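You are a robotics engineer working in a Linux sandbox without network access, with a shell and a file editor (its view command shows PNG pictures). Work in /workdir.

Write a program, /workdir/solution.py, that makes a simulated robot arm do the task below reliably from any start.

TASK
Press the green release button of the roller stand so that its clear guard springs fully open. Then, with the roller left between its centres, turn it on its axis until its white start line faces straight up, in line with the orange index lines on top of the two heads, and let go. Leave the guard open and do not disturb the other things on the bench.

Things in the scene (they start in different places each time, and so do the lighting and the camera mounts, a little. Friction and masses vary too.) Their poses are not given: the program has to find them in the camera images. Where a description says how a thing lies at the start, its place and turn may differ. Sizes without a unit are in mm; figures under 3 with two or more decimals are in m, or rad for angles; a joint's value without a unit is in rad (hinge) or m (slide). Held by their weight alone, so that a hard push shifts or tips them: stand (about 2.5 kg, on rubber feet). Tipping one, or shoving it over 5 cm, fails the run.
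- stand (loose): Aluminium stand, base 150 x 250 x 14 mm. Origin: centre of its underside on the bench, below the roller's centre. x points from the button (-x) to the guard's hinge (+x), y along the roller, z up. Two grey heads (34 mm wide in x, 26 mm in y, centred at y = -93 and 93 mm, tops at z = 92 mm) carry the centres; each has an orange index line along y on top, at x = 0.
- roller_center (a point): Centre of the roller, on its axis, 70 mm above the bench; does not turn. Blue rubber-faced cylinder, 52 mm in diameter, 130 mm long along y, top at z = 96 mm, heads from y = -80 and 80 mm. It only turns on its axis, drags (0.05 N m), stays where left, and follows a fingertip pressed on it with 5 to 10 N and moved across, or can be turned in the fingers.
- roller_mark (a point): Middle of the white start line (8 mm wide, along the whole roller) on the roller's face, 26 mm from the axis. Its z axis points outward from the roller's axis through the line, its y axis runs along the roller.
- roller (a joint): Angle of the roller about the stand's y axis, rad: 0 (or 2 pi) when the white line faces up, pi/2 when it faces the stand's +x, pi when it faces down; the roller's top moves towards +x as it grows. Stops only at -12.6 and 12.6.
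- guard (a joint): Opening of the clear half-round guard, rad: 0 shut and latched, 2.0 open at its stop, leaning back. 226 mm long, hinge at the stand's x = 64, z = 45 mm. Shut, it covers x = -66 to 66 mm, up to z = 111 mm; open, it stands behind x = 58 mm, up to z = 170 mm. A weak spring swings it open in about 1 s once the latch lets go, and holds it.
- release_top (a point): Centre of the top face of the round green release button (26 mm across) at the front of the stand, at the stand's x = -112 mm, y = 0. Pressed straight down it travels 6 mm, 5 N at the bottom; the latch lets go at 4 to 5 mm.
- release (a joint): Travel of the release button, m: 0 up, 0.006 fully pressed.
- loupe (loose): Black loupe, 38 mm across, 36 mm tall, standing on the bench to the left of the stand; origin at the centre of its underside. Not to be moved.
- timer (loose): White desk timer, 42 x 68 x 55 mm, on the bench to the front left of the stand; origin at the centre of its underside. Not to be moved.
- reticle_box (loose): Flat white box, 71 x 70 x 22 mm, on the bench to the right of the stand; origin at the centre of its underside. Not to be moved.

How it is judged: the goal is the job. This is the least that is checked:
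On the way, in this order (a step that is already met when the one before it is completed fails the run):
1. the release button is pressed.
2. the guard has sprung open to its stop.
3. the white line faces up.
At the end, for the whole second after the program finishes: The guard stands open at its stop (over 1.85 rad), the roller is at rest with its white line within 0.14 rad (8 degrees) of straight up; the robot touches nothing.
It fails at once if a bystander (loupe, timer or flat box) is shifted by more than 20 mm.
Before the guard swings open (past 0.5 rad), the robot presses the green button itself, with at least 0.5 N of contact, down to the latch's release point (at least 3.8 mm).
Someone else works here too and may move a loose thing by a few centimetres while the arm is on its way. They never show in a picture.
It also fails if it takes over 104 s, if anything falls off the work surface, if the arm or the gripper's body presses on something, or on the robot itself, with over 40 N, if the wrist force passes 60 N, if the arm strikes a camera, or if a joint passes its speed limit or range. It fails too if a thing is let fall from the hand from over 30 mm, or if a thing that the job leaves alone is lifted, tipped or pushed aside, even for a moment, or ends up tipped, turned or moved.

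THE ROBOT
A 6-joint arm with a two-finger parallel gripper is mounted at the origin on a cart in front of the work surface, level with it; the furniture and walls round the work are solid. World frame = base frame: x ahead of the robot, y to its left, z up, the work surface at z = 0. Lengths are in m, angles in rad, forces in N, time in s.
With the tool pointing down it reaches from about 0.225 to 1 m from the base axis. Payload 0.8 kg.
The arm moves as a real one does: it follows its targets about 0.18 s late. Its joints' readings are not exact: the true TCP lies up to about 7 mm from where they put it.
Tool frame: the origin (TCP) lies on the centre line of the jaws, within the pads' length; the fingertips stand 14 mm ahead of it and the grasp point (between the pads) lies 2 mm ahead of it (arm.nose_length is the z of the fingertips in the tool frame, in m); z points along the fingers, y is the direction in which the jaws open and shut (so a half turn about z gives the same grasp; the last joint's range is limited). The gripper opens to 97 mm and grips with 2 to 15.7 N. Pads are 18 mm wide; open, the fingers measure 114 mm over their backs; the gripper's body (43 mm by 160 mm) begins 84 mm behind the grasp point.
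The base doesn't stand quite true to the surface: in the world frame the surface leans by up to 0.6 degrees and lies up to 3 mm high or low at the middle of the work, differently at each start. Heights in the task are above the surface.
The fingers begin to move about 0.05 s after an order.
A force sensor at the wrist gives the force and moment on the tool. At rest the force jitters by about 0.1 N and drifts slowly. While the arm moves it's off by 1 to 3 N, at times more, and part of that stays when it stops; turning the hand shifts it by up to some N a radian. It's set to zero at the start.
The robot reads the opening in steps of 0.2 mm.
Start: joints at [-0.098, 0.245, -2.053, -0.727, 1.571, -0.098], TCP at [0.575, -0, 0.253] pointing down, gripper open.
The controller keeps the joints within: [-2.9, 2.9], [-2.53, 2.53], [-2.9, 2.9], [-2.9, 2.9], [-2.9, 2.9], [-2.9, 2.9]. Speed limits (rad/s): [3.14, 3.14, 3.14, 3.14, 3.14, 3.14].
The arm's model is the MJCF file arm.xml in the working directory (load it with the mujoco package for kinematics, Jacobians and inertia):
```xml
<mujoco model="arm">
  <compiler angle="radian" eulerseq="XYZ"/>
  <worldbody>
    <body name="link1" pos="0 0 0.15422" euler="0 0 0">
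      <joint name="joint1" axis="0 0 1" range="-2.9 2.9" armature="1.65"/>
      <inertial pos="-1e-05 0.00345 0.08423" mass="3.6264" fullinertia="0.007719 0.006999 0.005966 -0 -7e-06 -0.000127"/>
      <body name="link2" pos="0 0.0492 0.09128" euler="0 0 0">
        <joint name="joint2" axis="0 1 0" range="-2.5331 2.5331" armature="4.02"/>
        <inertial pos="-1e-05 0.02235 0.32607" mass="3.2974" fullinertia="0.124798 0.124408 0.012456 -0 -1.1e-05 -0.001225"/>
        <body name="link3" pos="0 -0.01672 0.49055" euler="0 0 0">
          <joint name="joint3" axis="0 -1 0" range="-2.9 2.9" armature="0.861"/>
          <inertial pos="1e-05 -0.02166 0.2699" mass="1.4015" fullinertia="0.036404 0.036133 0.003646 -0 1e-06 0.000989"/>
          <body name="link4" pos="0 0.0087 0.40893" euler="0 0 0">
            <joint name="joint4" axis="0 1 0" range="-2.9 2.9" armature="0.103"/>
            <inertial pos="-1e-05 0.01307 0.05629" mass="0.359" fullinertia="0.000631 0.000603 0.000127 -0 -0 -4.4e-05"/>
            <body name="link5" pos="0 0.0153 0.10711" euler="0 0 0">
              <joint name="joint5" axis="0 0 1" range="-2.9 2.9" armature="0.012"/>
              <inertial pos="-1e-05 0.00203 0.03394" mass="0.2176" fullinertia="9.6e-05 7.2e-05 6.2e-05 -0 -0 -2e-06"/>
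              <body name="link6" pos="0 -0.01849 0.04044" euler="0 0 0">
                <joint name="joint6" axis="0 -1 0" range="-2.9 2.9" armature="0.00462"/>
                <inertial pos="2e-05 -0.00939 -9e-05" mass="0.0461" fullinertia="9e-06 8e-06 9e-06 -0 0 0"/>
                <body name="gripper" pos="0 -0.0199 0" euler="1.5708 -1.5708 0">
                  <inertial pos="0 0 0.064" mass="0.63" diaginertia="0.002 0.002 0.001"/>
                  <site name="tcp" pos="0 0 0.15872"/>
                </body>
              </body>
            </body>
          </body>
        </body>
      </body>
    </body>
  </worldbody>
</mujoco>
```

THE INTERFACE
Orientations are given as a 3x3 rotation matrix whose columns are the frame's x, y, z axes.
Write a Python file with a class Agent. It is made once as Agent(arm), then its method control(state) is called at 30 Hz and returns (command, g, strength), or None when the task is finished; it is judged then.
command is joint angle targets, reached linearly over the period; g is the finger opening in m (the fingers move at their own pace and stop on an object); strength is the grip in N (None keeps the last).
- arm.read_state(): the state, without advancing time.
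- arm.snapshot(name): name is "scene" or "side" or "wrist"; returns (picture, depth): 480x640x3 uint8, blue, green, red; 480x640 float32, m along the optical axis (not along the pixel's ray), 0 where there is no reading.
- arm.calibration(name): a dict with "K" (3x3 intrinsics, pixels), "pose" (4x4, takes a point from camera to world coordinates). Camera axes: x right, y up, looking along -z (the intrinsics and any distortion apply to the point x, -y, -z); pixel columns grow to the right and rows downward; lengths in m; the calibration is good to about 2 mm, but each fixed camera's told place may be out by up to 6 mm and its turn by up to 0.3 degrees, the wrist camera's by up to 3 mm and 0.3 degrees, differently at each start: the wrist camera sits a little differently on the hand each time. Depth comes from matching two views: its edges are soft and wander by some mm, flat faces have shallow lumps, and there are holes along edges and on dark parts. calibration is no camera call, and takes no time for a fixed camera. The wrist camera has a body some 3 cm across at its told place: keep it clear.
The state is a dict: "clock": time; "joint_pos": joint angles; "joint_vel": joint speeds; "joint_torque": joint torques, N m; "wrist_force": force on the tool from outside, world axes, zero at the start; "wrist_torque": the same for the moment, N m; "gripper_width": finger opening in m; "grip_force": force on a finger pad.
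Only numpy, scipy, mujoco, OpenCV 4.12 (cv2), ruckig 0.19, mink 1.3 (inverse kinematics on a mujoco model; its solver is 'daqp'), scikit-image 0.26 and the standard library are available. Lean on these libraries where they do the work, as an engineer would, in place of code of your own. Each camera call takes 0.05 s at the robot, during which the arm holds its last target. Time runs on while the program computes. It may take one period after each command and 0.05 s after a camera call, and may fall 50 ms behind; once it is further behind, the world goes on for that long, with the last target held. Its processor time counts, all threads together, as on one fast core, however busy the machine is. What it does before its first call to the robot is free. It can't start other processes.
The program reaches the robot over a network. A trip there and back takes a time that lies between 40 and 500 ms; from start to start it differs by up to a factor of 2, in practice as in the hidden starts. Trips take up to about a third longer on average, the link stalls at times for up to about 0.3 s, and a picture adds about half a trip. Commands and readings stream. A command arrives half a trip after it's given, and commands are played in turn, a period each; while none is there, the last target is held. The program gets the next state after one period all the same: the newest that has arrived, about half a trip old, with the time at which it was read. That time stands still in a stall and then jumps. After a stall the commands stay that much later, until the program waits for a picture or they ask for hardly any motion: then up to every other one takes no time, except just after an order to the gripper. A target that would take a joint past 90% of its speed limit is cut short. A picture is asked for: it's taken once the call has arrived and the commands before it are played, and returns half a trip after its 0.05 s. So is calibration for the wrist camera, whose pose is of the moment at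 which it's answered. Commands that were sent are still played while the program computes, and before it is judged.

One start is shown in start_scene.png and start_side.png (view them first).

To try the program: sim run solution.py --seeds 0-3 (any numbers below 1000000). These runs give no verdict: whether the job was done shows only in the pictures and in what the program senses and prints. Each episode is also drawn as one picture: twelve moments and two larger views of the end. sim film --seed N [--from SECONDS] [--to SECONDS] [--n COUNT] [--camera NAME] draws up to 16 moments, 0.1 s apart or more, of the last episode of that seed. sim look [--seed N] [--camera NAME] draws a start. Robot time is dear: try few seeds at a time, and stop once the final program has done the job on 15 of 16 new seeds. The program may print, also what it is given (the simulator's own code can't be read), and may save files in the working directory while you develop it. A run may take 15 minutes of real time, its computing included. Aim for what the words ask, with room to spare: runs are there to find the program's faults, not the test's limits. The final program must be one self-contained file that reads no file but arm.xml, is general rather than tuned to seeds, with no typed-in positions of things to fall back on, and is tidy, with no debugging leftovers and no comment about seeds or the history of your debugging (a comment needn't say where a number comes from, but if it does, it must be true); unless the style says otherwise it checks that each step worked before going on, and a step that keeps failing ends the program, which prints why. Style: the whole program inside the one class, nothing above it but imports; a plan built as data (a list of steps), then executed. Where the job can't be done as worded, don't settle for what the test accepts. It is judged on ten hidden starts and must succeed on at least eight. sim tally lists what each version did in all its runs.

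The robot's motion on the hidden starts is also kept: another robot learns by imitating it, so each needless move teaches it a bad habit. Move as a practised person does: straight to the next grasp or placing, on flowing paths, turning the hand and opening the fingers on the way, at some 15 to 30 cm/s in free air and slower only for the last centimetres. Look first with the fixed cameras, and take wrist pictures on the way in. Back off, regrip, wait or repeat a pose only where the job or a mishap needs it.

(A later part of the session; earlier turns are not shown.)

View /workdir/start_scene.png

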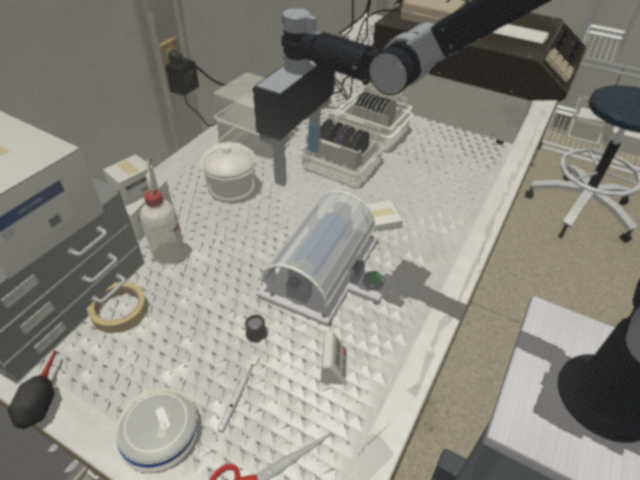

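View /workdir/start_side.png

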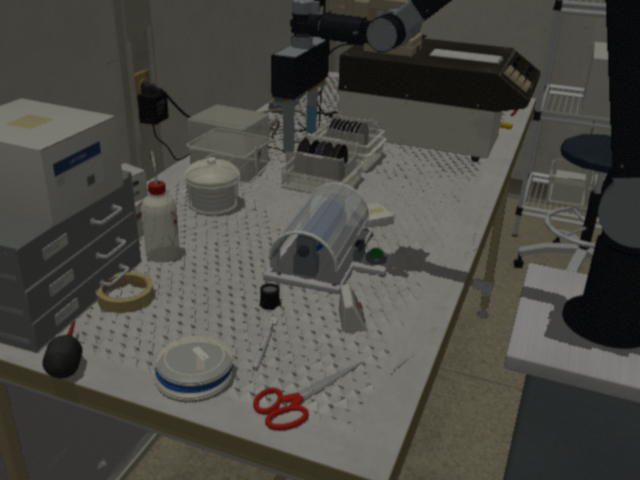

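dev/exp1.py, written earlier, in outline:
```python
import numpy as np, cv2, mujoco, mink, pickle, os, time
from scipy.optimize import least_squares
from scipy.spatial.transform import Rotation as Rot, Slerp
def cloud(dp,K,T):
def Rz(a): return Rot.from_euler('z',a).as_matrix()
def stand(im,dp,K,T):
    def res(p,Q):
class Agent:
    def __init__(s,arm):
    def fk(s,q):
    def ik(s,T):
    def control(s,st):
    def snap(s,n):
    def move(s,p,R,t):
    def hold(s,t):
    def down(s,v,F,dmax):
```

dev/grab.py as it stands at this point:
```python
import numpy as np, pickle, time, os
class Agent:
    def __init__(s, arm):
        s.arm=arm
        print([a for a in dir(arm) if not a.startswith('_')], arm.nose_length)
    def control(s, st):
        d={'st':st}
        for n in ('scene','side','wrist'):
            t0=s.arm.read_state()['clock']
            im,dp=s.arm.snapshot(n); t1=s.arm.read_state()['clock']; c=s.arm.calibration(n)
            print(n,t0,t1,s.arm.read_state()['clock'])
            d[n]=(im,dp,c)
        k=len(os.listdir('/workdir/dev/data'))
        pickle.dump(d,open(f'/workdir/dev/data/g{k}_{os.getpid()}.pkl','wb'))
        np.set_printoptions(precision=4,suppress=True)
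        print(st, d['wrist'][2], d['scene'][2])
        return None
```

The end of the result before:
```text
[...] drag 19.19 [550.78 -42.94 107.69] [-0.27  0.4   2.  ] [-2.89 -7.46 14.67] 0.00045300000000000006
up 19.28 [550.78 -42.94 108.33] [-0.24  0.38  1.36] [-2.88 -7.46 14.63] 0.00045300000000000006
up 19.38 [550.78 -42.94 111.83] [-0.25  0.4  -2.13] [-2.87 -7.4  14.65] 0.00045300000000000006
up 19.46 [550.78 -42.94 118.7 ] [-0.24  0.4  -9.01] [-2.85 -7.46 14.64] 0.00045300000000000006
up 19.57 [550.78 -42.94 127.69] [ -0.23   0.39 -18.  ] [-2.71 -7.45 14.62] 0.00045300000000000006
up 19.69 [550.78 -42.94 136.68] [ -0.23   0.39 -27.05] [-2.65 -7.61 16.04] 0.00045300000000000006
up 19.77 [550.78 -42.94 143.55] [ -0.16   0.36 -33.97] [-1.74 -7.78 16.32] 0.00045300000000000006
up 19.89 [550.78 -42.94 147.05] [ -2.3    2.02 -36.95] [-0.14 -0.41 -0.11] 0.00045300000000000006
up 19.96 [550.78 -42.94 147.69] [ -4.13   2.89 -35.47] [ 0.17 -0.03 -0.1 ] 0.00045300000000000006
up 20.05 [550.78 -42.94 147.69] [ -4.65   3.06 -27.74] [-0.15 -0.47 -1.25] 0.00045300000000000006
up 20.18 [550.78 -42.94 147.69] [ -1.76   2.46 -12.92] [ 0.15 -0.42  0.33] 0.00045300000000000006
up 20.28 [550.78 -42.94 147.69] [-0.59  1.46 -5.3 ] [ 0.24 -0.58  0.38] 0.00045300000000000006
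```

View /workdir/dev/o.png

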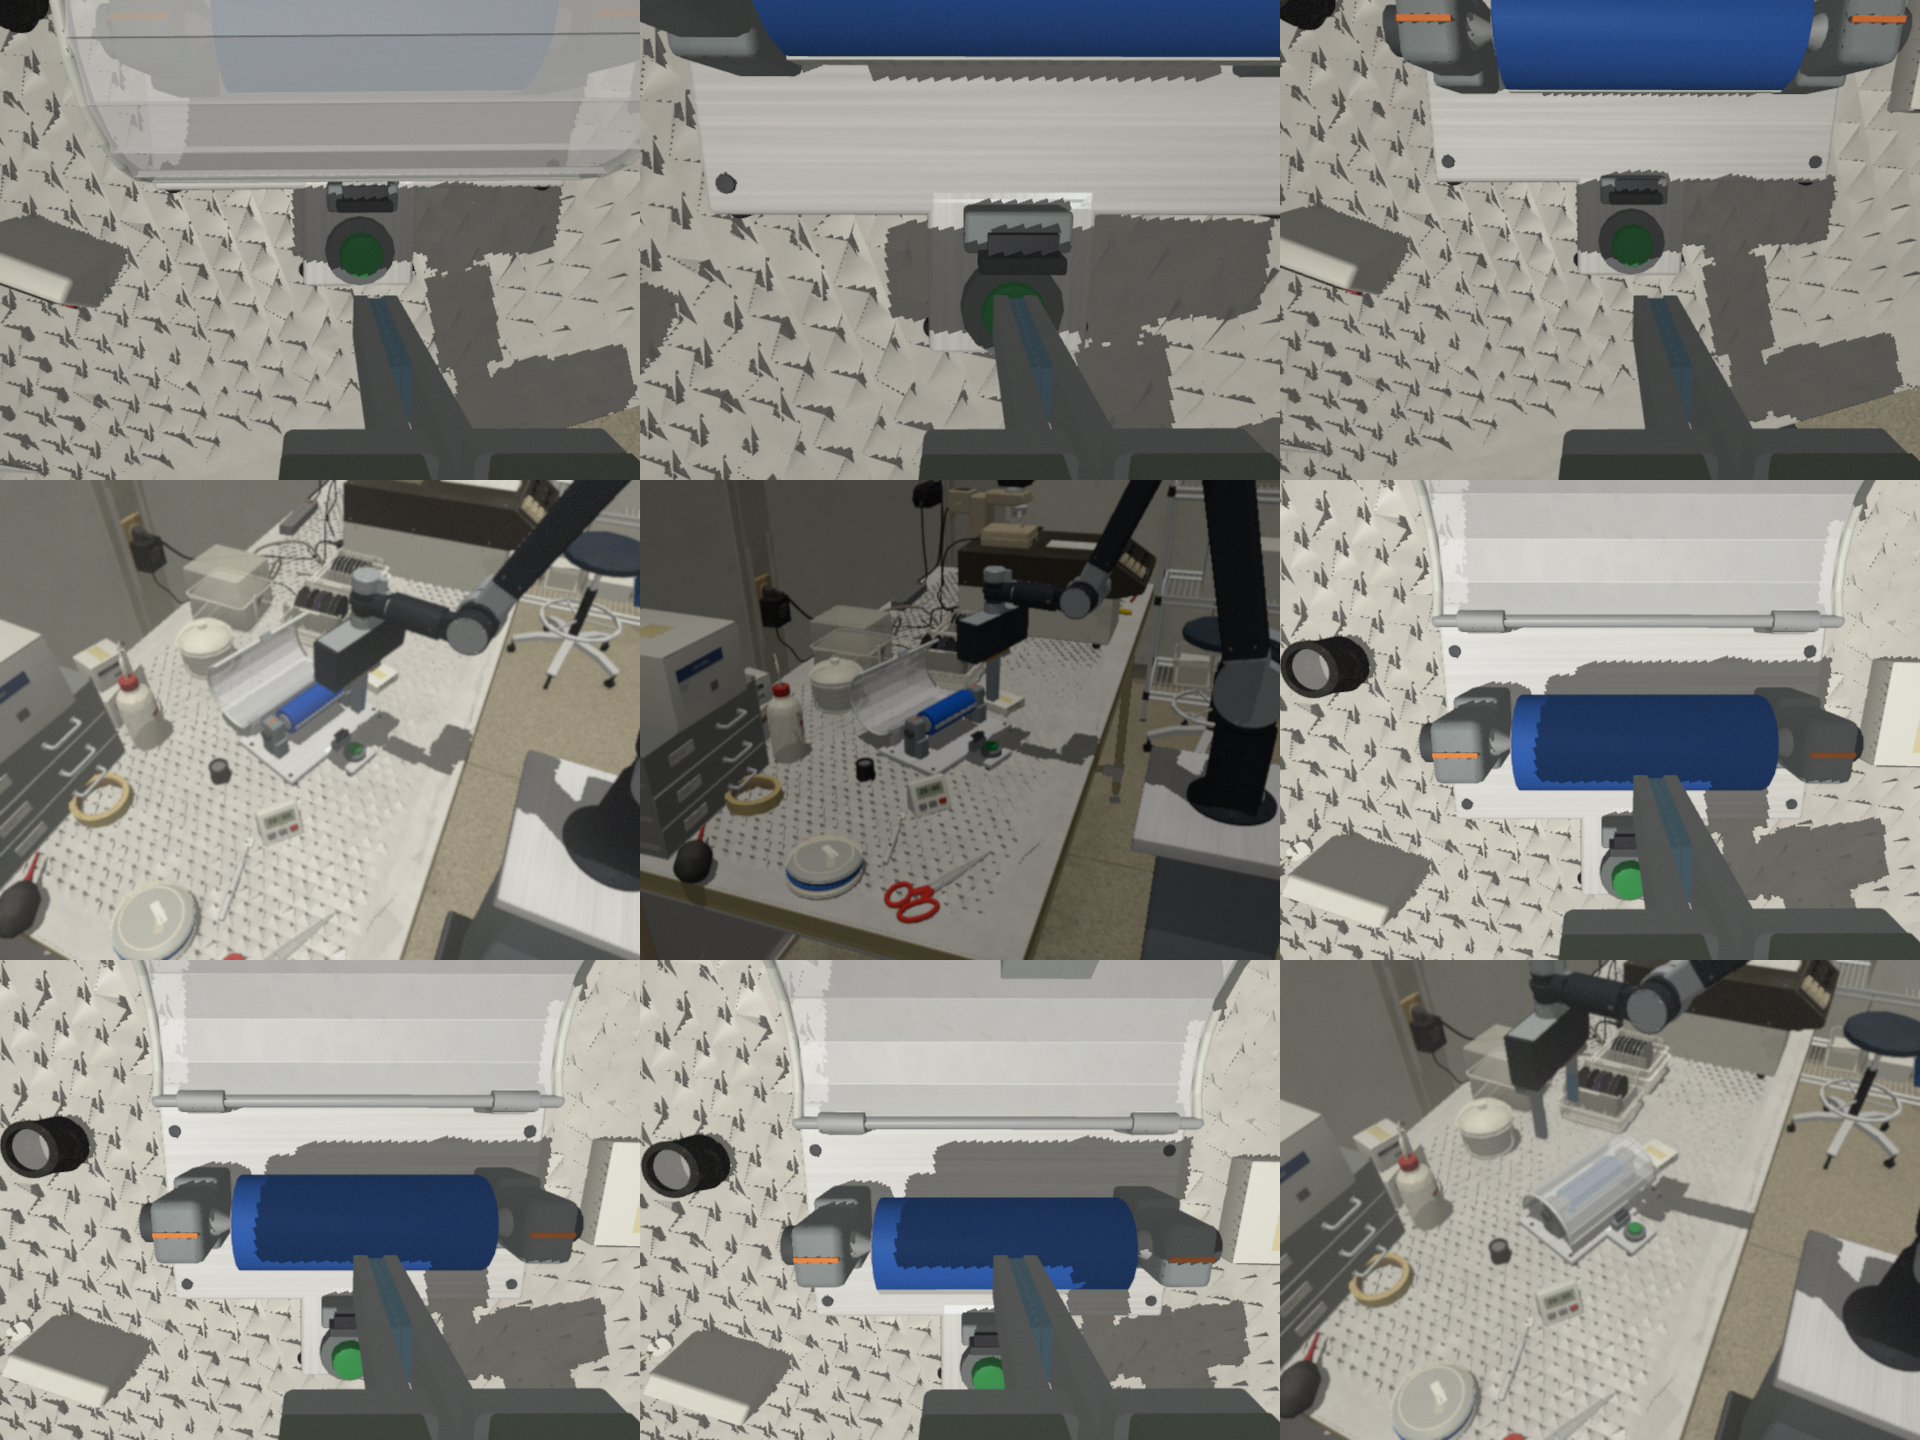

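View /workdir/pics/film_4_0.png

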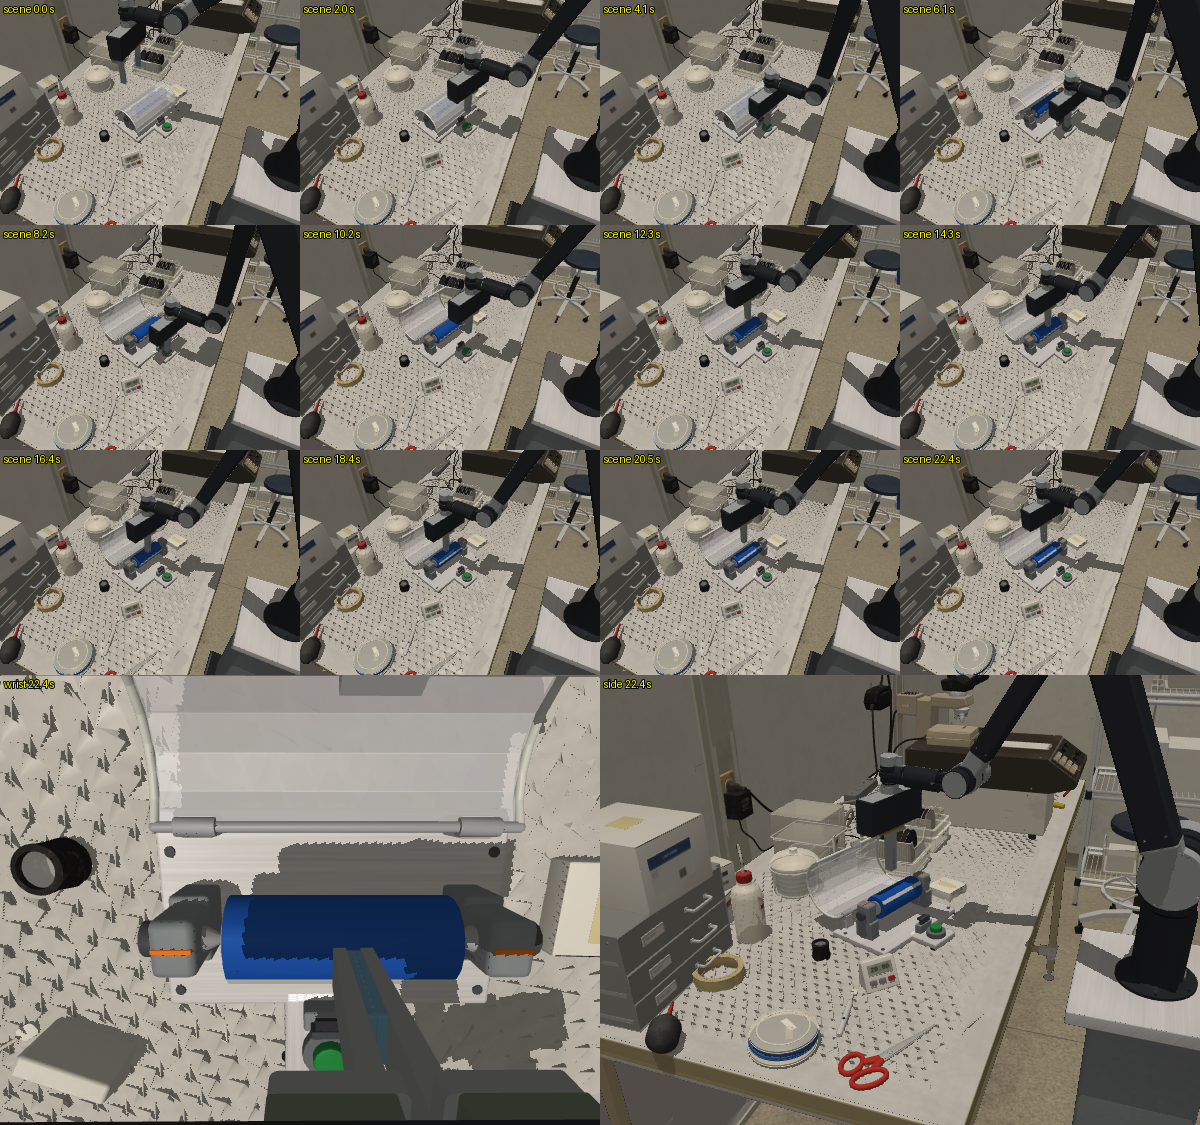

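```bash
cd /workdir; cat > dev/t2.py <<'E'
import sys;sys.path.insert(0,'dev')
from exp1 import *
import glob
a=Agent(None)
d=pickle.load(open(sorted(glob.glob('dev/data/g*.pkl'))[1],'rb'))
im,dp,c=d['wrist'];T=np.linalg.inv(a.fk(d['st']['joint_pos']))@c['pose']
P=cloud(dp,c['K'],T);h=cv2.cvtColor(im,cv2.COLOR_BGR2HSV)
m=(dp>0)&(dp<.18)
pad=m&(h[...,0]>90)&(h[...,0]<115)&(h[...,1]>70)
for sg in (1,-1):
    Q=P[pad&(P[...,1]*sg>0)];print('pad',np.percentile(Q,[1,50,99],axis=0)*1e3)
    Q=P[m&(P[...,1]*sg>0)]
    for z in np.arange(.016,-.09,-.006):
        S=Q[abs(Q[:,2]-z)<.001]
        if len(S)>5: print('%.0f'%(z*1e3),np.percentile(S[:,0],[3,97])*1e3,np.percentile(S[:,1],[3,50,97])*1e3)
a.q=d['st']['joint_pos']
for x,y,yaw in ((.52,0,0),(.54,-.09,-.3),(.58,0,.3)):
  a.q=d['st']['joint_pos']
  for th in (10,0,-10,-20,-30,-40,-50):
    R=Rz(yaw)@Rot.from_euler('y',th,degrees=True).as_matrix()@np.array([[0,-1,0],[-1,0,0],[0,0,-1]])
    T=np.eye(4);T[:3,:3]=R;T[:3,3]=np.array([x,y,.07])-R[:,2]*.008
    for i in range(3):a.q=a.ik(T)
    print(th,a.q,a.c.data.xpos[4])
log,pics=pickle.load(open(sorted(glob.glob('dev/data/e*.pkl'))[-1],'rb'))
cv2.imwrite('dev/o.png',np.hstack([cv2.resize(p[1][y:y+140,x:x+160],None,fx=5,fy=5,interpolation=cv2.INTER_CUBIC) for p,x,y in ((pics[4],230,160),(pics[5],230,160))]))
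E
python dev/t2.py
```

View /workdir/dev/o.png

```text
Traceback (most recent call last):
  File "/workdir/dev/t2.py", line 11, in <module>
    Q=P[pad&(P[...,1]*sg>0)];print('pad',np.percentile(Q,[1,50,99],axis=0)*1e3)
                                         ~~~~~~~~~~~~~^^^^^^^^^^^^^^^^^^^^
IndexError: index -1 is out of bounds for axis 0 with size 0
```

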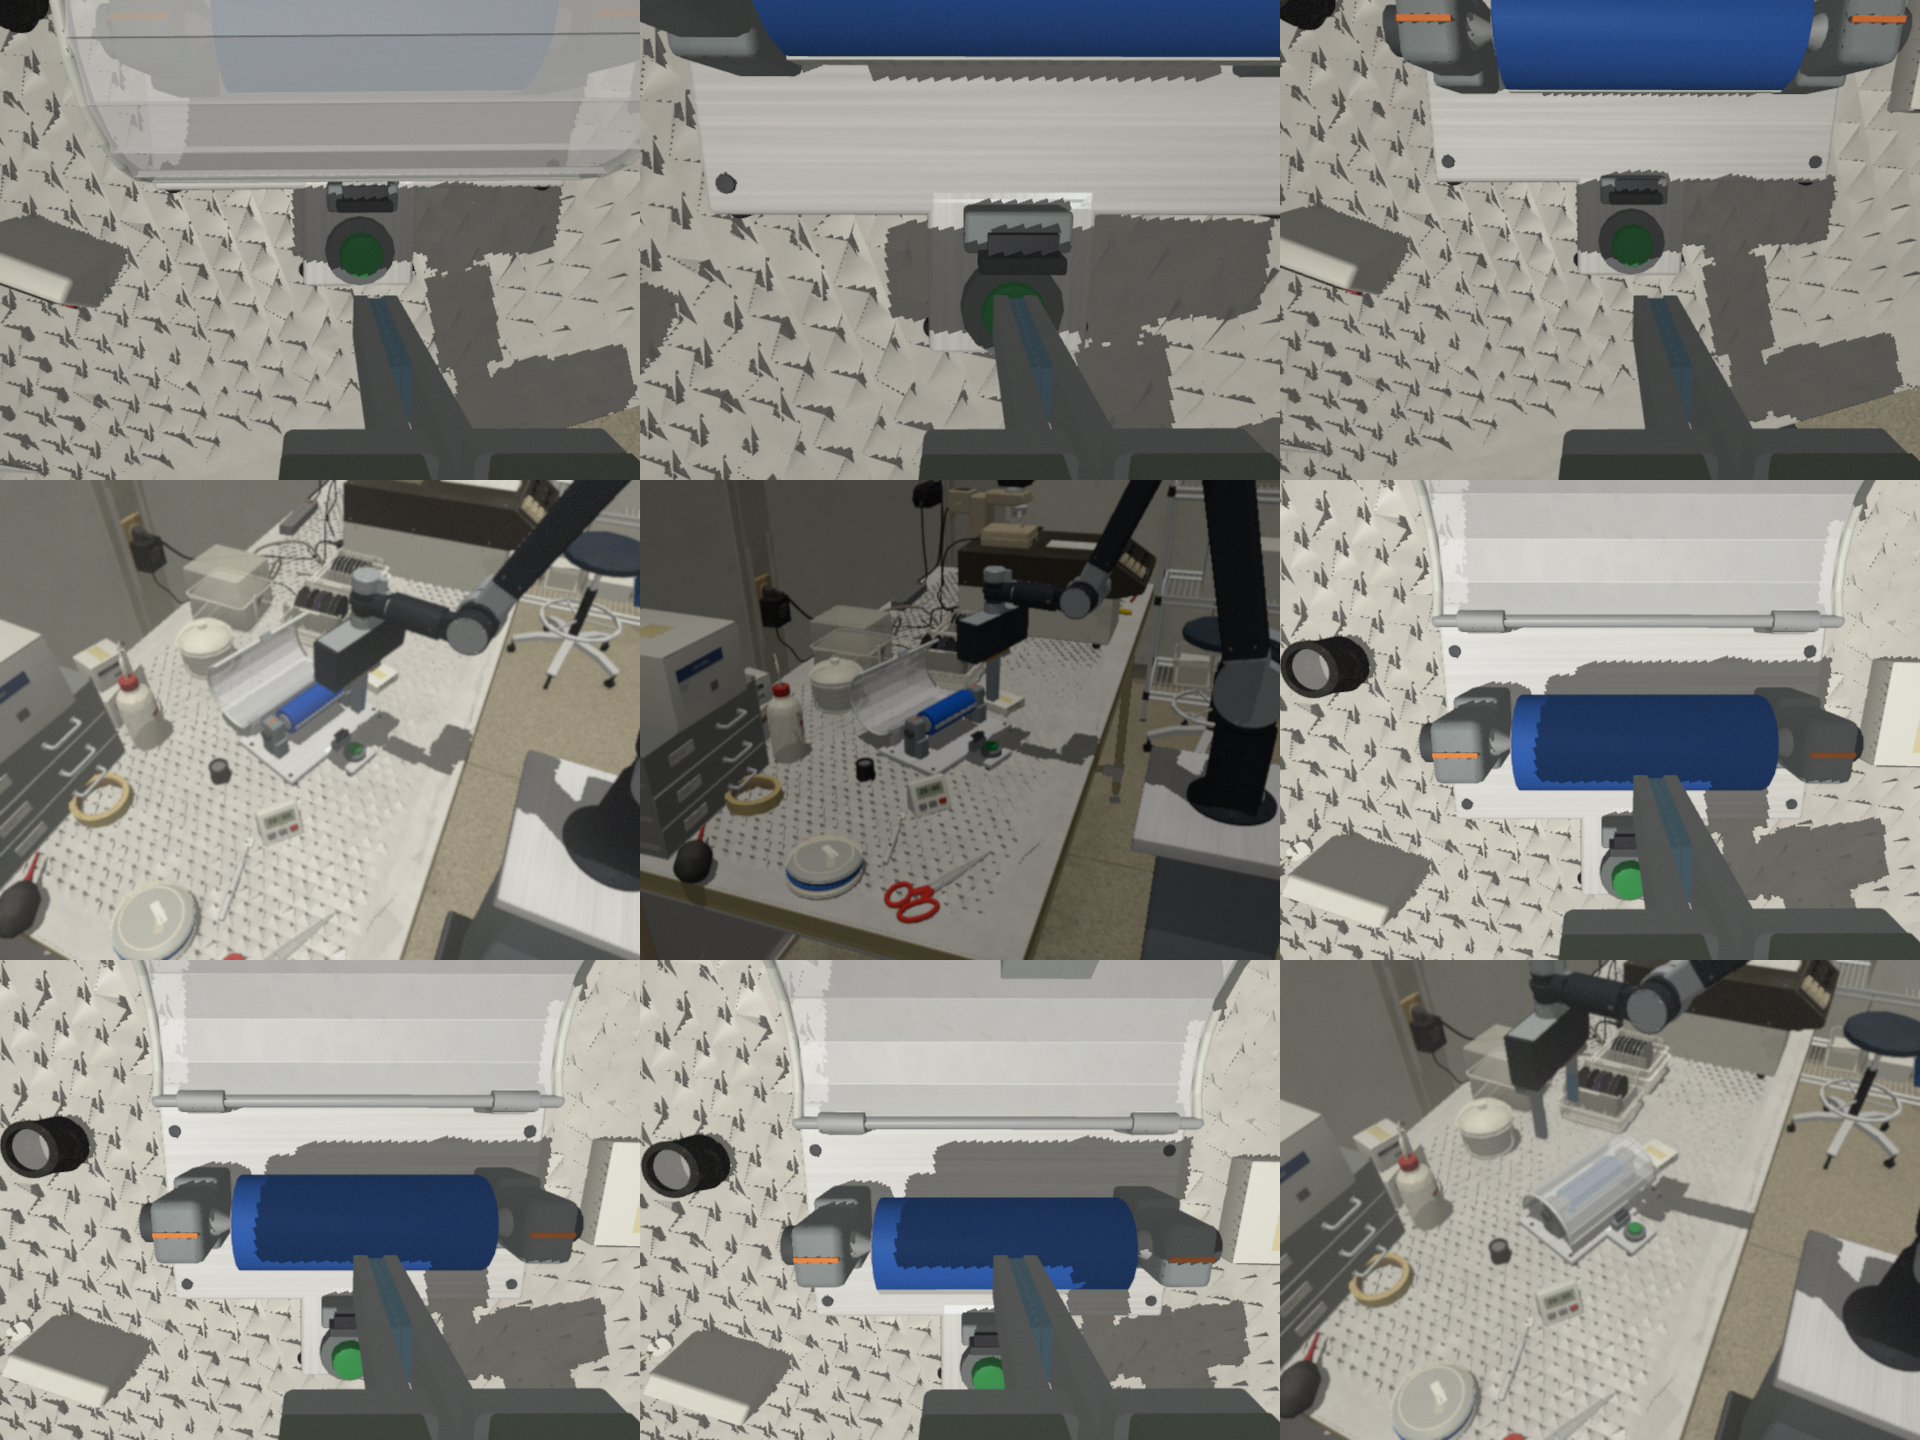

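```bash
cd /workdir; sed -i "s/^m=(dp>0)&(dp<.18)/m=(dp>0)\&(dp<.2);print(h[350,225],h[350,540],dp[350,225],dp[350,540],P[350,225],P[350,540])/; s/;print('pad',np.percentile(Q,\[1,50,99\],axis=0)\*1e3)/;print('pad',len(Q) and np.percentile(Q,[1,50,99],axis=0)*1e3)/" dev/t2.py; python dev/t2.py
```

```text
[98 62 78] [90 25 72] 0.12929477 0.12671676 [ 0.0038 -0.0509 -0.0219] [ 0.005   0.0452 -0.0242]
pad 0
16 [-21.2611   6.5128] [46.8367 51.3658 79.8926]
10 [-17.8484   9.121 ] [44.5961 45.2851 59.1728]
4 [-9.3866  9.0807] [44.3044 45.1163 53.7596]
-2 [-7.5326  9.2825] [44.4891 45.0951 51.5822]
-8 [-25.8383   9.5125] [44.3011 45.1862 62.4694]
-14 [-9.8768  9.3326] [44.4064 45.2783 53.1863]
-20 [-11.8452   9.2566] [44.5462 45.3105 56.9368]
-26 [-8.119   9.2171] [44.3088 45.0849 53.6271]
-32 [-9.4261  9.2501] [44.2584 45.0921 53.7147]
-38 [-7.9367  9.2062] [44.2983 46.3188 52.5753]
-44 [-8.6087  9.3861] [47.145  48.0187 53.1425]
-50 [-8.1256  9.5226] [47.0572 48.1324 52.913 ]
-56 [-7.5242  9.5403] [47.1658 48.0625 50.3515]
-62 [-5.0387  4.1551] [46.332  47.7523 48.5362]
-80 [10.9168 12.4575] [ 0.8401 16.0801 27.0896]
-86 [16.6255 18.0473] [ 1.3354 14.4954 26.7947]
pad [[-14.211  -53.7473 -39.7008]
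 [  3.2852 -51.1853 -26.5378]
 [  8.9674 -50.6081   7.1816]]
16 [-44.6721   6.822 ] [-72.9547 -56.9111 -52.5833]
10 [-24.1191   8.8208] [-62.7466 -53.7306 -51.343 ]
4 [-32.2368   8.9927] [-60.3721 -51.6797 -50.8772]
-2 [-16.8249   9.2267] [-58.2183 -51.8515 -50.997 ]
-8 [-9.1293  9.2458] [-58.6222 -52.2707 -50.656 ]
-14 [-36.7589   9.2474] [-62.5327 -52.062  -50.3633]
-20 [-24.9855   9.3941] [-61.8624 -51.6903 -50.5999]
-26 [-11.5327   9.3194] [-59.5888 -51.8797 -50.8038]
-32 [-15.1907   9.3157] [-59.6254 -52.5138 -50.7741]
-38 [-7.7326  9.3111] [-58.4258 -52.2285 -50.6531]
-44 [-8.3866  9.4891] [-60.4076 -54.2406 -53.7186]
-50 [-7.217   9.4414] [-60.6904 -54.149  -53.628 ]
-56 [-8.3972  9.4587] [-61.1377 -54.0552 -53.4673]
-62 [-4.4572  9.8509] [-60.4799 -54.058  -53.3278]
-68 [ 0.7121 12.064 ] [-58.5619 -54.1134 -53.4266]
-74 [ 5.021  17.8848] [-76.2466 -54.2067 -22.6866]
-80 [12.5851 19.4329] [-74.2237 -61.3735 -53.3991]
-86 [17.3294 19.582 ] [-70.0758 -62.3722 -48.8275]
10 [-0.1018  0.5176 -2.2095 -0.9827  1.5531  1.4705] [ 0.4095 -0.0004  0.2975]
0 [-0.1088  0.5383 -2.3109 -1.2784  1.5708  1.462 ] [0.3717 0.0008 0.2751]
-10 [-0.1169  0.5974 -2.3974 -1.5974  1.591   1.4557] [0.3383 0.0018 0.2465]
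-20 [-0.1259  0.6975 -2.4626 -1.9358  1.6138  1.4524] [0.3102 0.0022 0.2126]
-30 [-0.1357  0.8316 -2.4994 -2.2798  1.6385  1.4531] [0.2885 0.0022 0.1744]
-40 [-0.146   0.9817 -2.5025 -2.6063  1.6645  1.4586] [0.2736 0.0014 0.1329]
-50 [-0.1563  1.1258 -2.4712 -2.8928  1.6903  1.4699] [ 0.2661 -0.0002  0.0894]
10 [-0.2704  0.5458 -2.1398 -0.9404  1.5759  1.5999] [ 0.4299 -0.0764  0.2976]
0 [-0.2685  0.5612 -2.2416 -1.232   1.5708  1.6023] [ 0.3937 -0.0656  0.2751]
-10 [-0.2663  0.612  -2.3279 -1.5435  1.5649  1.604 ] [ 0.3618 -0.056   0.2464]
-20 [-0.2638  0.6998 -2.3927 -1.8706  1.5584  1.6048] [ 0.3351 -0.0479  0.2123]
-30 [-0.2612  0.8191 -2.4296 -2.2012  1.5514  1.6044] [ 0.3146 -0.0415  0.1739]
-40 [-0.2584  0.9551 -2.434  -2.5161  1.5441  1.6026] [ 0.3008 -0.0369  0.1323]
-50 [-0.2557  1.0897 -2.4053 -2.7964  1.5369  1.5993] [ 0.2942 -0.0344  0.0889]
10 [-0.075   0.5833 -2.0592 -0.9091  1.5072  1.201 ] [0.4677 0.0062 0.2959]
0 [-0.0975  0.5907 -2.1582 -1.1781  1.5708  1.1733] [ 0.4317 -0.0009  0.2751]
-10 [-0.1229  0.6275 -2.2431 -1.4593  1.6421  1.1536] [ 0.3995 -0.0079  0.2486]
-20 [-0.1506  0.696  -2.3093 -1.7512  1.7203  1.1441] [ 0.3721 -0.0148  0.2168]
-30 [-0.18    0.7942 -2.3513 -2.0479  1.8038  1.1472] [ 0.3501 -0.0218  0.1804]
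-40 [-0.2099  0.9137 -2.3634 -2.3384  1.8899  1.1661] [ 0.3344 -0.0291  0.1399]
-50 [-0.2386  1.041  -2.342  -2.609   1.9746  1.2041] [ 0.3261 -0.0369  0.0963]
```

```bash
cd /workdir; cat > solution.py <<'E'
import cv2
import mink
import mujoco
import numpy as np
import ruckig
from scipy.interpolate import BPoly
from scipy.optimize import least_squares
from scipy.spatial.transform import Rotation, Slerp


class Agent:
    """Opens the guard of the roller stand and turns the roller's white line up.

    The button is pressed with the shut fingers. The hand then straddles the roller a little
    off centre, so that only one pad bears on it, with a force set by the gripper and not by
    the stiff arm. That pad rolls the roller on the way down, the other one on the way up.
    """

    DT = 1 / 30
    UP = np.array([0.0, 0.0, 1.0])

    # The stand, in its own frame.
    BUTTON_X = -0.112
    AXIS_Z = 0.070
    RADIUS = 0.026
    LINE_HALF_ANGLE = 0.004 / 0.026
    HINGE_X, HINGE_Z = 0.064, 0.045
    GUARD_RADIUS = 0.066
    GUARD_OPEN = 1.85
    BUTTON_TRAVEL = 0.006

    # The hand. A reach is how far the fingertips are below the roller's axis.
    MIN_REACH, MAX_REACH = 0.005, 0.047
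    HOVER_REACH = -0.055
    PAD_OFFSET = 0.005
    OPENING = 0.076
    GRIP = 3.5

    FREE_SPEED, NEAR_SPEED, ROLL_SPEED = 0.25, 0.10, 0.05
    TURN_SPEED = 1.4
    BUMP_FORCE = 15.0
    AIM_TOLERANCE, FINAL_TOLERANCE = np.radians(2.5), np.radians(4.5)
    MAX_STROKES = 8
    MAX_TRIES = 3

    def __init__(self, arm):
        self.arm = arm
        self.kinematics = mink.Configuration(mujoco.MjModel.from_xml_path("arm.xml"))
        self.tcp_task = mink.FrameTask("tcp", "site", position_cost=1.0, orientation_cost=1.0)
        self.state = self.joints = self.target = self.opening = self.mount = None
        self.origin = self.yaw = self.button = None
        self.line = None
        self.pad = 0

        # Each step: its name, its action, and the step to go on from if it fails.
        self.plan = [
            ("find the stand", self.find_stand, "find the stand"),
            ("go to the button", self.go_to_button, "find the stand"),
            ("press the button", self.press_button, "go to the button"),
            ("go to the roller", self.go_to_roller, "go to the button"),
            ("straddle the roller", self.straddle_roller, "go to the roller"),
            ("roll the line up", self.roll_line_up, "go to the roller"),
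            ("let go", self.let_go, "go to the roller"),
        ]
        self.commands = self.execute()

    # ---------------------------------------------------------------- execution

    def control(self, state):
        self.state = state
        if self.target is None:
            self.joints = np.array(state["joint_pos"])
            self.target = self.tool_pose(self.joints)
            self.opening = state["gripper_width"]
            self.mount = np.linalg.inv(self.target) @ self.arm.calibration("wrist")["pose"]
        target = next(self.commands, None)
        if target is None:
            return None
        self.target = target
        self.joints = self.solve_joints(target)
        return self.joints, self.opening, self.GRIP

    def execute(self):
        """Runs the plan. An action yields tool poses and raises RuntimeError if it fails."""
        names = [name for name, _, _ in self.plan]
        failures = dict.fromkeys(names, 0)
        index = 0
        while index < len(self.plan):
            name, action, resume = self.plan[index]
            try:
                yield from action()
                index += 1
            except RuntimeError as reason:
                failures[name] += 1
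                print(f"'{name}' failed: {reason}")
                yield from self.back_off()
                if failures[name] == self.MAX_TRIES:
                    print(f"giving up: '{name}' failed {self.MAX_TRIES} times")
                    return
                index = names.index(resume)
        print(f"done: guard open, line {np.degrees(self.line):+.1f} degrees from straight up")

    @staticmethod
    def require(condition, reason):
        if not condition:
            raise RuntimeError(reason)

    # ---------------------------------------------------------------- steps

    def find_stand(self):
        found = any(self.locate_stand(self.view(name)) for name in ("scene", "side", "wrist"))
        self.require(found, "no camera shows the green button beside the shut guard")
        yield self.target

    def go_to_button(self):
        self.opening = 0.0
        above = self.button + self.axes() @ [-0.010, 0.0, 0.055 + self.arm.nose_length]
        yield from self.glide([above], self.hand(across=False), self.FREE_SPEED)
        yield from self.hold(0.25)
        self.require(self.locate_stand(self.view("wrist")), "the button is not below the hand")

    def press_button(self):
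        top = self.button + self.arm.nose_length * self.UP
        start = top + 0.006 * self.UP
        bend = start + 0.025 * self.UP
        yield from self.glide([bend, start], self.hand(across=False), self.NEAR_SPEED, 0.008)
        touch = yield from self.feel_for_button(top[2])
        bottom = np.append(top[:2], touch - self.BUTTON_TRAVEL)
        yield from self.glide([bottom], self.hand(across=False), 0.015, guarded=False)
        yield from self.wait_until(lambda: self.height() < bottom[2] + 0.0007, 1.2)

    def feel_for_button(self, expected):
        """Lowers the hand until it feels the button; returns the tool's height at the touch.

        The target never leads the last reading by more than the button's travel, so a late
        reading cannot drive the fingers into the button's stop.
        """
        free_forces, free_height = [self.state["wrist_force"][2]], self.height()
        deadline = self.state["clock"] + 6.0
        while True:
            force, height = self.state["wrist_force"][2], self.height()
            if height < expected + 0.005 and force - np.median(free_forces[-8:]) > 1.2:
                return (free_height + height) / 2
            self.require(height > expected - 0.007 and self.state["clock"] < deadline,
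                         "the fingers did not meet the button")
            free_forces.append(force)
            free_height = height
            target = self.target.copy()
            floor = min(target[2, 3], height - 0.005)
            target[2, 3] = max(target[2, 3] - 0.008 * self.DT, floor)
            yield target

    def go_to_roller(self):
        self.opening = self.OPENING
        hover = self.at_roller(0, self.HOVER_REACH)
        corner = np.append(self.target[:2, 3], hover[2] + 0.010)
        yield from self.glide([corner, corner, hover], self.hand(across=True), self.FREE_SPEED,
                              guarded=False)
        yield from self.hold(0.25)
        self.inspect()

    def straddle_roller(self):
        if self.line_is_up(self.AIM_TOLERANCE):
            return
        pad = -int(np.sign(self.turn_needed()))
        bend = self.at_roller(pad, -0.035)
        yield from self.glide([bend, self.at_roller(pad, self.MIN_REACH)],
                              self.hand(across=True), self.NEAR_SPEED)
        self.opening, self.pad = 0.0, pad
        yield from self.wait_for_pad()

    def roll_line_up(self):
        for _ in range(self.MAX_STROKES):
            if self.line_is_up(self.AIM_TOLERANCE):
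                return
            pad, start, end = self.next_stroke()
            if pad != self.pad:
                self.pad = pad
                yield from self.glide([self.at_roller(pad, start)], self.hand(across=True),
                                      self.ROLL_SPEED)
            goal = self.target[:3, 3] + (start - end) * self.UP
            yield from self.glide([goal], self.hand(across=True), self.ROLL_SPEED)
            yield from self.hold(0.25)
            self.read_roller(self.view("wrist"))
        self.require(self.line_is_up(self.AIM_TOLERANCE), "the line does not come to the top")

    def let_go(self):
        yield from self.release()
        clear = np.append(self.target[:2, 3], self.at_roller(0, self.HOVER_REACH)[2])
        yield from self.glide([clear], self.hand(across=True), 0.15)
        yield from self.hold(0.25)
        self.inspect()
        self.require(self.line_is_up(self.FINAL_TOLERANCE), "the line did not stay up")

    def back_off(self):
        """Frees the hand and lifts it straight up, above the guard."""
        yield from self.release()
        if self.origin is not None:
            clear = self.target[:3, 3].copy()
            clear[2] = max(clear[2], self.at_roller(0, self.HOVER_REACH)[2] + 0.020)
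            yield from self.glide([clear], self.target[:3, :3], self.NEAR_SPEED, guarded=False)
        yield from self.hold(0.25)

    # ---------------------------------------------------------------- rolling

    def line_is_up(self, tolerance):
        return self.line is not None and abs(self.line) < tolerance

    def turn_needed(self):
        """The turn that brings the line up; a line out of sight is fetched from the back."""
        return -np.pi if self.line is None else -self.line

    def next_stroke(self):
        """The pad to roll with (+1 front, -1 back) and the reach before and after the stroke."""
        reach = self.at_roller(0, 0.0)[2] - self.target[2, 3]
        turn = self.turn_needed()
        length = abs(turn) * self.RADIUS
        room = {+1: self.MAX_REACH - reach, -1: reach - self.MIN_REACH}
        way = -self.pad * int(np.sign(turn))
        if room[way] + 0.002 >= length:
            return self.pad, reach, reach + way * length
        way = max(room, key=room.get)
        return -way * int(np.sign(turn)), reach, reach + way * min(length, room[way])

    def wait_for_pad(self):
        """Waits for the closing fingers to stop on the roller."""
        def bearing():
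            return (self.state["gripper_width"] < self.OPENING - 0.003
                    and self.state["grip_force"] > 0.5 * self.GRIP)

        self.require((yield from self.wait_until(bearing, 2.5)), "no pad bears on the roller")

    def release(self):
        if self.pad:
            width = self.state["gripper_width"]
            self.opening, self.pad = self.OPENING, 0
            yield from self.hold(0.2)

    # ---------------------------------------------------------------- geometry

    def axes(self):
        return Rotation.from_euler("z", self.yaw).as_matrix()

    def hand(self, across):
        """The tool pointing down, with the jaws opening across the roller or along it."""
        turn = Rotation.from_euler("z", self.yaw - (np.pi / 2 if across else 0.0))
        return turn.as_matrix() @ np.diag([1.0, -1.0, -1.0])

    def at_roller(self, pad, reach):
        """The tool's place at the given reach, off centre so that the given pad bears."""
        local = [pad * self.PAD_OFFSET, 0.0, self.AXIS_Z - reach + self.arm.nose_length]
        return self.origin + self.axes() @ local

    @staticmethod
    def to_stand(points, origin, yaw):
        return (points - origin) @ Rotation.from_euler("z", yaw).as_matrix()

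    def tool_pose(self, joints):
        self.kinematics.update(np.asarray(joints))
        return self.kinematics.get_transform_frame_to_world("tcp", "site").as_matrix()

    def height(self):
        return self.tool_pose(self.state["joint_pos"])[2, 3]

    def solve_joints(self, pose):
        self.kinematics.update(self.joints)
        self.tcp_task.set_target(mink.SE3.from_matrix(pose))
        for _ in range(2):
            step = mink.solve_ik(self.kinematics, [self.tcp_task], 1.0, "daqp", damping=1e-6)
            self.kinematics.integrate_inplace(step, 1.0)
        return self.kinematics.q.copy()

    # ---------------------------------------------------------------- motion

    def glide(self, points, orientation, speed, end_speed=0.0, guarded=True):
        """Follows the Bezier curve with these control points, turning the hand on the way."""
        controls = np.array([self.target[:3, 3], *points])
        curve = BPoly(controls[:, None], [0.0, 1.0])
        knots = np.linspace(0.0, 1.0, 200)
        pieces = np.linalg.norm(np.diff(curve(knots), axis=0), axis=1)
        arc = np.concatenate([[0.0], np.cumsum(pieces + 1e-9)])
        ends = Rotation.from_matrix([self.target[:3, :3], orientation])
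        turn = Slerp([0.0, 1.0], ends)
        angle = (ends[0].inv() * ends[1]).magnitude()
        length = max(arc[-1], angle * speed / self.TURN_SPEED)

        request, timing = ruckig.InputParameter(1), ruckig.Trajectory(1)
        request.target_position, request.target_velocity = [length], [end_speed]
        request.max_velocity, request.max_acceleration, request.max_jerk = [speed], [0.7], [4.0]
        ruckig.Ruckig(1).calculate(request, timing)

        force = np.array(self.state["wrist_force"])
        count = max(1, int(np.ceil(timing.duration / self.DT)))
        for time in np.linspace(0.0, timing.duration, count + 1)[1:]:
            if guarded:
                bump = np.linalg.norm(self.state["wrist_force"] - force)
                self.require(bump < self.BUMP_FORCE + 2 * self.GRIP * abs(self.pad),
                             "the hand ran into something")
            share = np.clip(timing.at_time(time)[0][0] / length, 0.0, 1.0)
            pose = np.eye(4)
            pose[:3, :3] = turn(share).as_matrix()
            pose[:3, 3] = curve(np.interp(share * arc[-1], arc, knots))
            yield pose

    def hold(self, seconds):
        for _ in range(round(seconds / self.DT)):
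            yield self.target

    def wait_until(self, condition, timeout):
        for _ in range(round(timeout / self.DT)):
            if condition():
                return True
            yield self.target
        return condition()

    # ---------------------------------------------------------------- vision

    def view(self, name):
        """A picture with its camera's model and the world point of each pixel."""
        image, depth = self.arm.snapshot(name)
        self.state = self.arm.read_state()
        if name == "wrist":
            intrinsics, pose = self.wrist_intrinsics, self.tool_pose(self.state["joint_pos"]) @ self.mount
        else:
            calibration = self.arm.calibration(name)
            intrinsics, pose = calibration["K"], calibration["pose"]
        return self.make_view(image, depth, intrinsics, pose)

    @staticmethod
    def make_view(image, depth, intrinsics, pose):
        rows, columns = np.indices(depth.shape, dtype=np.float32)
        x = (columns - np.float32(intrinsics[0, 2])) / np.float32(intrinsics[0, 0]) * depth
        y = (rows - np.float32(intrinsics[1, 2])) / np.float32(intrinsics[1, 1]) * depth
        points = cv2.transform(cv2.merge([x, -y, -depth]), pose[:3])
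        return {"image": image, "hsv": cv2.cvtColor(image, cv2.COLOR_BGR2HSV), "depth": depth,
                "points": points, "K": intrinsics, "pose": pose}

    @staticmethod
    def thin_out(points, count):
        return points[::max(1, len(points) // count)].astype(float)

    def guard_distance(self, local, angle):
        """How far points in the stand's frame lie off the guard's shell at this opening."""
        x = self.HINGE_X * (1 - np.cos(angle))
        z = self.HINGE_Z + self.HINGE_X * np.sin(angle)
        return np.hypot(local[:, 0] - x, local[:, 2] - z) - self.GUARD_RADIUS

    def locate_stand(self, view):
        """Finds the green button that has the shut guard beside it, and so the stand's pose."""
        points, valid = view["points"], view["depth"] > 0
        green = cv2.inRange(view["hsv"], (50, 80, 25), (85, 255, 255)) > 0
        green &= valid & (points[..., 2] > 0.010) & (points[..., 2] < 0.070)
        _, labels, stats, _ = cv2.connectedComponentsWithStats(green.astype(np.uint8))
        cloud = points[::3, ::3][valid[::3, ::3]]
        cloud = cloud[(cloud[:, 2] > 0.060) & (cloud[:, 2] < 0.125)]
        areas = stats[1:, cv2.CC_STAT_AREA]
        for label in 1 + np.argsort(-areas)[:3]:
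            if areas[label - 1] < 25:
                break
            face = points[labels == label].astype(float)
            button = np.append(face[:, :2].mean(axis=0), np.median(face[:, 2]))
            near = cloud[np.linalg.norm(cloud[:, :2] - button[:2], axis=1) < 0.22]
            pose = self.fit_guard(self.thin_out(near, 600), button)
            if pose is not None:
                self.origin, self.yaw, self.button = pose[:3], pose[3], button
                return True
        return False

    def fit_guard(self, points, button):
        """The stand's x, y, z and yaw from points on the shut guard, or None."""
        def on_guard(pose):
            local = self.to_stand(points, pose[:3], pose[3])
            return (abs(self.guard_distance(local, 0.0)) < 0.008) & (abs(local[:, 1]) < 0.105)

        def misfit(pose, shell):
            off_shell = self.guard_distance(self.to_stand(shell, pose[:3], pose[3]), 0.0)
            off_centre = self.to_stand(button, pose[:3], pose[3])[1]
            return np.append(off_shell, off_centre)

        guesses = [np.array([button[0] - self.BUTTON_X * np.cos(yaw),
                             button[1] - self.BUTTON_X * np.sin(yaw), 0.0, yaw])
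                   for yaw in np.arange(-np.pi, np.pi, 0.08)]
        pose = max(guesses, key=lambda guess: on_guard(guess).sum())
        for _ in range(2):
            shell = points[on_guard(pose)]
            if len(shell) < max(80, 0.4 * len(points)):
                return None
            pose = least_squares(misfit, pose, loss="soft_l1", f_scale=0.002, args=(shell,)).x
        gap = self.to_stand(button, pose[:3], pose[3])[0] - self.BUTTON_X
        return pose if abs(gap) < 0.010 else None

    def inspect(self):
        """Looks down from above the roller: reads it, and checks that the guard is open."""
        view = self.view("wrist")
        self.read_roller(view, whole=True)
        opening = self.guard_opening(view)
        self.require(opening > self.GUARD_OPEN, f"the guard is open only {opening:.2f} rad")

    def guard_opening(self, view):
        points = view["points"][::6, ::6][view["depth"][::6, ::6] > 0]
        local = self.to_stand(points, self.origin, self.yaw)
        local = local[(abs(local[:, 1]) < 0.1) & (local[:, 0] > 0.075) & (local[:, 2] > 0.025)]
        angles = np.arange(0.0, 2.3, 0.02)
        votes = [np.exp(-(self.guard_distance(local, a) / 0.003) ** 2).sum() for a in angles]
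        return angles[np.argmax(votes)] if max(votes) > 30 else 0.0

    def read_roller(self, view, whole=False):
        """Finds the roller and its line; a view of the whole roller renews the stand's pose."""
        origin, yaw = self.fit_roller(view, whole)
        self.line = self.line_angle(view, origin, yaw)
        if whole:
            self.origin, self.yaw = origin, yaw

    def fit_roller(self, view, whole):
        """The stand's origin and yaw that put the roller on the blue points."""
        blue = cv2.inRange(view["hsv"], (100, 120, 25), (125, 255, 255))
        blue = cv2.erode(blue, np.ones((5, 5), np.uint8)) > 0
        points = self.thin_out(view["points"][blue & (view["depth"] > 0)], 1000)
        local = self.to_stand(points, self.origin, self.yaw) - self.AXIS_Z * self.UP
        points = points[(abs(local) < [0.08, 0.12, 0.04]).all(axis=1)]
        self.require(len(points) > 100, "the bare roller is not in sight")

        def shifted(change):
            return self.origin + self.axes() @ [change[0], 0.0, change[1]], self.yaw + change[2]

        def misfit(change):
            local = self.to_stand(points, *shifted(change))
            return np.hypot(local[:, 0], local[:, 2] - self.AXIS_Z) - self.RADIUS

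        guess = [np.median(self.to_stand(points, self.origin, self.yaw)[:, 0]), 0.0, 0.0]
        fit = least_squares(misfit, guess, loss="soft_l1", f_scale=0.001)
        self.require(np.median(abs(fit.fun)) < 0.002, "the blue thing in sight is not the roller")
        origin, yaw = shifted(fit.x)
        if whole:
            along = self.to_stand(points[abs(fit.fun) < 0.003], origin, yaw)[:, 1]
            middle = np.percentile(along, [1, 99]).mean()
            origin = origin + middle * np.array([-np.sin(yaw), np.cos(yaw), 0.0])
        return origin, yaw

    def line_angle(self, view, origin, yaw):
        """The roller's angle, read off its unrolled face; None if the line is out of sight."""
        eye = self.to_stand(view["pose"][:3, 3], origin, yaw) - self.AXIS_Z * self.UP
        horizon = np.arccos(self.RADIUS / np.hypot(eye[0], eye[2])) - np.radians(12)
        angles = np.arctan2(eye[0], eye[2]) + np.arange(-horizon, horizon, np.radians(0.5))
        around, along = np.meshgrid(angles, np.linspace(-0.055, 0.055, 56))
        face = np.stack([self.RADIUS * np.sin(around), along,
                         self.AXIS_Z + self.RADIUS * np.cos(around)], axis=-1)
        world = origin + face @ Rotation.from_euler("z", yaw).as_matrix().T
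        camera = (world - view["pose"][:3, 3]) @ view["pose"][:3, :3] * [1, -1, -1]
        pixels = (camera @ view["K"].T / camera[..., 2:])[..., :2].astype(np.float32)
        colour = cv2.remap(view["image"], pixels, None, cv2.INTER_LINEAR).astype(float)
        depth = cv2.remap(view["depth"], pixels, None, cv2.INTER_NEAREST)
        seen = abs(depth - camera[..., 2]) < 0.008

        # Red over blue tells white from blue in light and in shadow alike.
        white = seen & (colour[..., 2] > 0.7 * colour[..., 0])
        known = seen.sum(axis=0) >= 6
        on_line = (white.sum(axis=0) > 0.6 * seen.sum(axis=0))[known]
        angles = angles[known]
        edges = np.flatnonzero(np.diff(np.concatenate([[0], on_line, [0]]))).reshape(-1, 2)
        if not len(edges):
            return None
        first, end = max(edges, key=lambda run: run[1] - run[0])
        low, high = angles[first], angles[end - 1]
        if high - low < np.radians(3):
            return None
        if first == 0:
            return high - self.LINE_HALF_ANGLE
        if end == len(angles):
            return low + self.LINE_HALF_ANGLE
        return (low + high) / 2
E
python - <<'E'
s=open('/workdir/solution.py').read()
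s=s.replace('''            self.mount = np.linalg.inv(self.target) @ self.arm.calibration("wrist")["pose"]
''','''            wrist = self.arm.calibration("wrist")
            self.mount = np.linalg.inv(self.target) @ wrist["pose"]
            self.wrist_intrinsics = wrist["K"]
''')
open('/workdir/solution.py','w').write(s)
E
cat > dev/mk.sh <<'E'
cd /workdir; sed 's/^class Agent:/class Core:/' solution.py > dev/dbg.py; cat dev/wrap.py >> dev/dbg.py
E
cat > dev/wrap.py <<'E'

import pickle, os, time
class Agent(Core):
    def __init__(s,arm):
        super().__init__(arm); s.log=[]; s.pics=[]; s.tag=''
        def w(n,a):
            def f():
                s.tag=n; print('%.2f %s'%(s.state['clock'],n)); yield from a()
            return f
        s.plan=[(n,w(n,a),r) for n,a,r in s.plan]
    def view(s,name):
        v=super().view(name); s.pics.append((name,s.tag,v['image'],v['depth'],v['K'],v['pose'],s.origin,s.yaw,s.state)); return v
    def line_angle(s,v,o,y):
        a=super().line_angle(v,o,y); print('   %.2f line'%s.state['clock'],a and round(np.degrees(a),1),np.round(o*1e3,1),round(np.degrees(y),1),'w %.1f'%(s.state['gripper_width']*1e3),np.round(s.state['wrist_force'],1)); return a
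    def guard_opening(s,v):
        a=super().guard_opening(v); print('   guard',round(a,2)); return a
    def control(s,st):
        r=super().control(st)
        if r is None:
            n=f'/workdir/dev/data/r{int(time.time())}_{os.getpid()}.pkl'; print(n); pickle.dump((s.log,s.pics),open(n,'wb'))
        else: s.log.append((s.tag,st,s.target,s.opening))
        return r
E
cp dev/wrap.py dev/wrap0.py
cat >> dev/wrap.py <<'E'
    def inspect(s):
        super().inspect()
        if s.tag=='go to the roller': s.view('side'); s.view('scene')
E
sh dev/mk.sh; sim run dev/dbg.py --seeds 1
```

```text
seed 1: ran (20.43 s)
  peaks (forces smoothed over 0.04 s; joint_speed as a share of its limit): {'wrist_N': 8.74, 'joint_speed': 0.44}
  printed:
    0.00 find the stand
    0.69 go to the button
    2.78 press the button
    5.71 go to the roller
       8.12 line None [566.8 -21.6  -1.3] -8.9 w 76.0 [-0.9  0.4  0.3]
       guard 1.96
    9.09 straddle the roller
    10.46 roll the line up
       12.33 line None [564.8 -21.3  -1.8] -8.5 w 72.5 [-8.1  0.1  2.1]
       14.65 line None [564.7 -21.3  -2. ] -8.7 w 51.9 [ 1.1  0.6 -0.9]
       16.91 line -0.5 [564.9 -21.4  -1.8] -8.6 w 66.4 [-8.2  2.1  2.1]
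    16.91 let go
       18.98 line -0.9 [564.7 -21.3  -1.9] -8.7 w 76.0 [-0.9  0.2 -0.1]
       guard 1.96
    done: guard open, line -0.9 degrees from straight up
    /workdir/dev/data/r1799214839_1177.pkl
seed 1 drawn, picture: /workdir/pics/film_5_1.png
1 run
```

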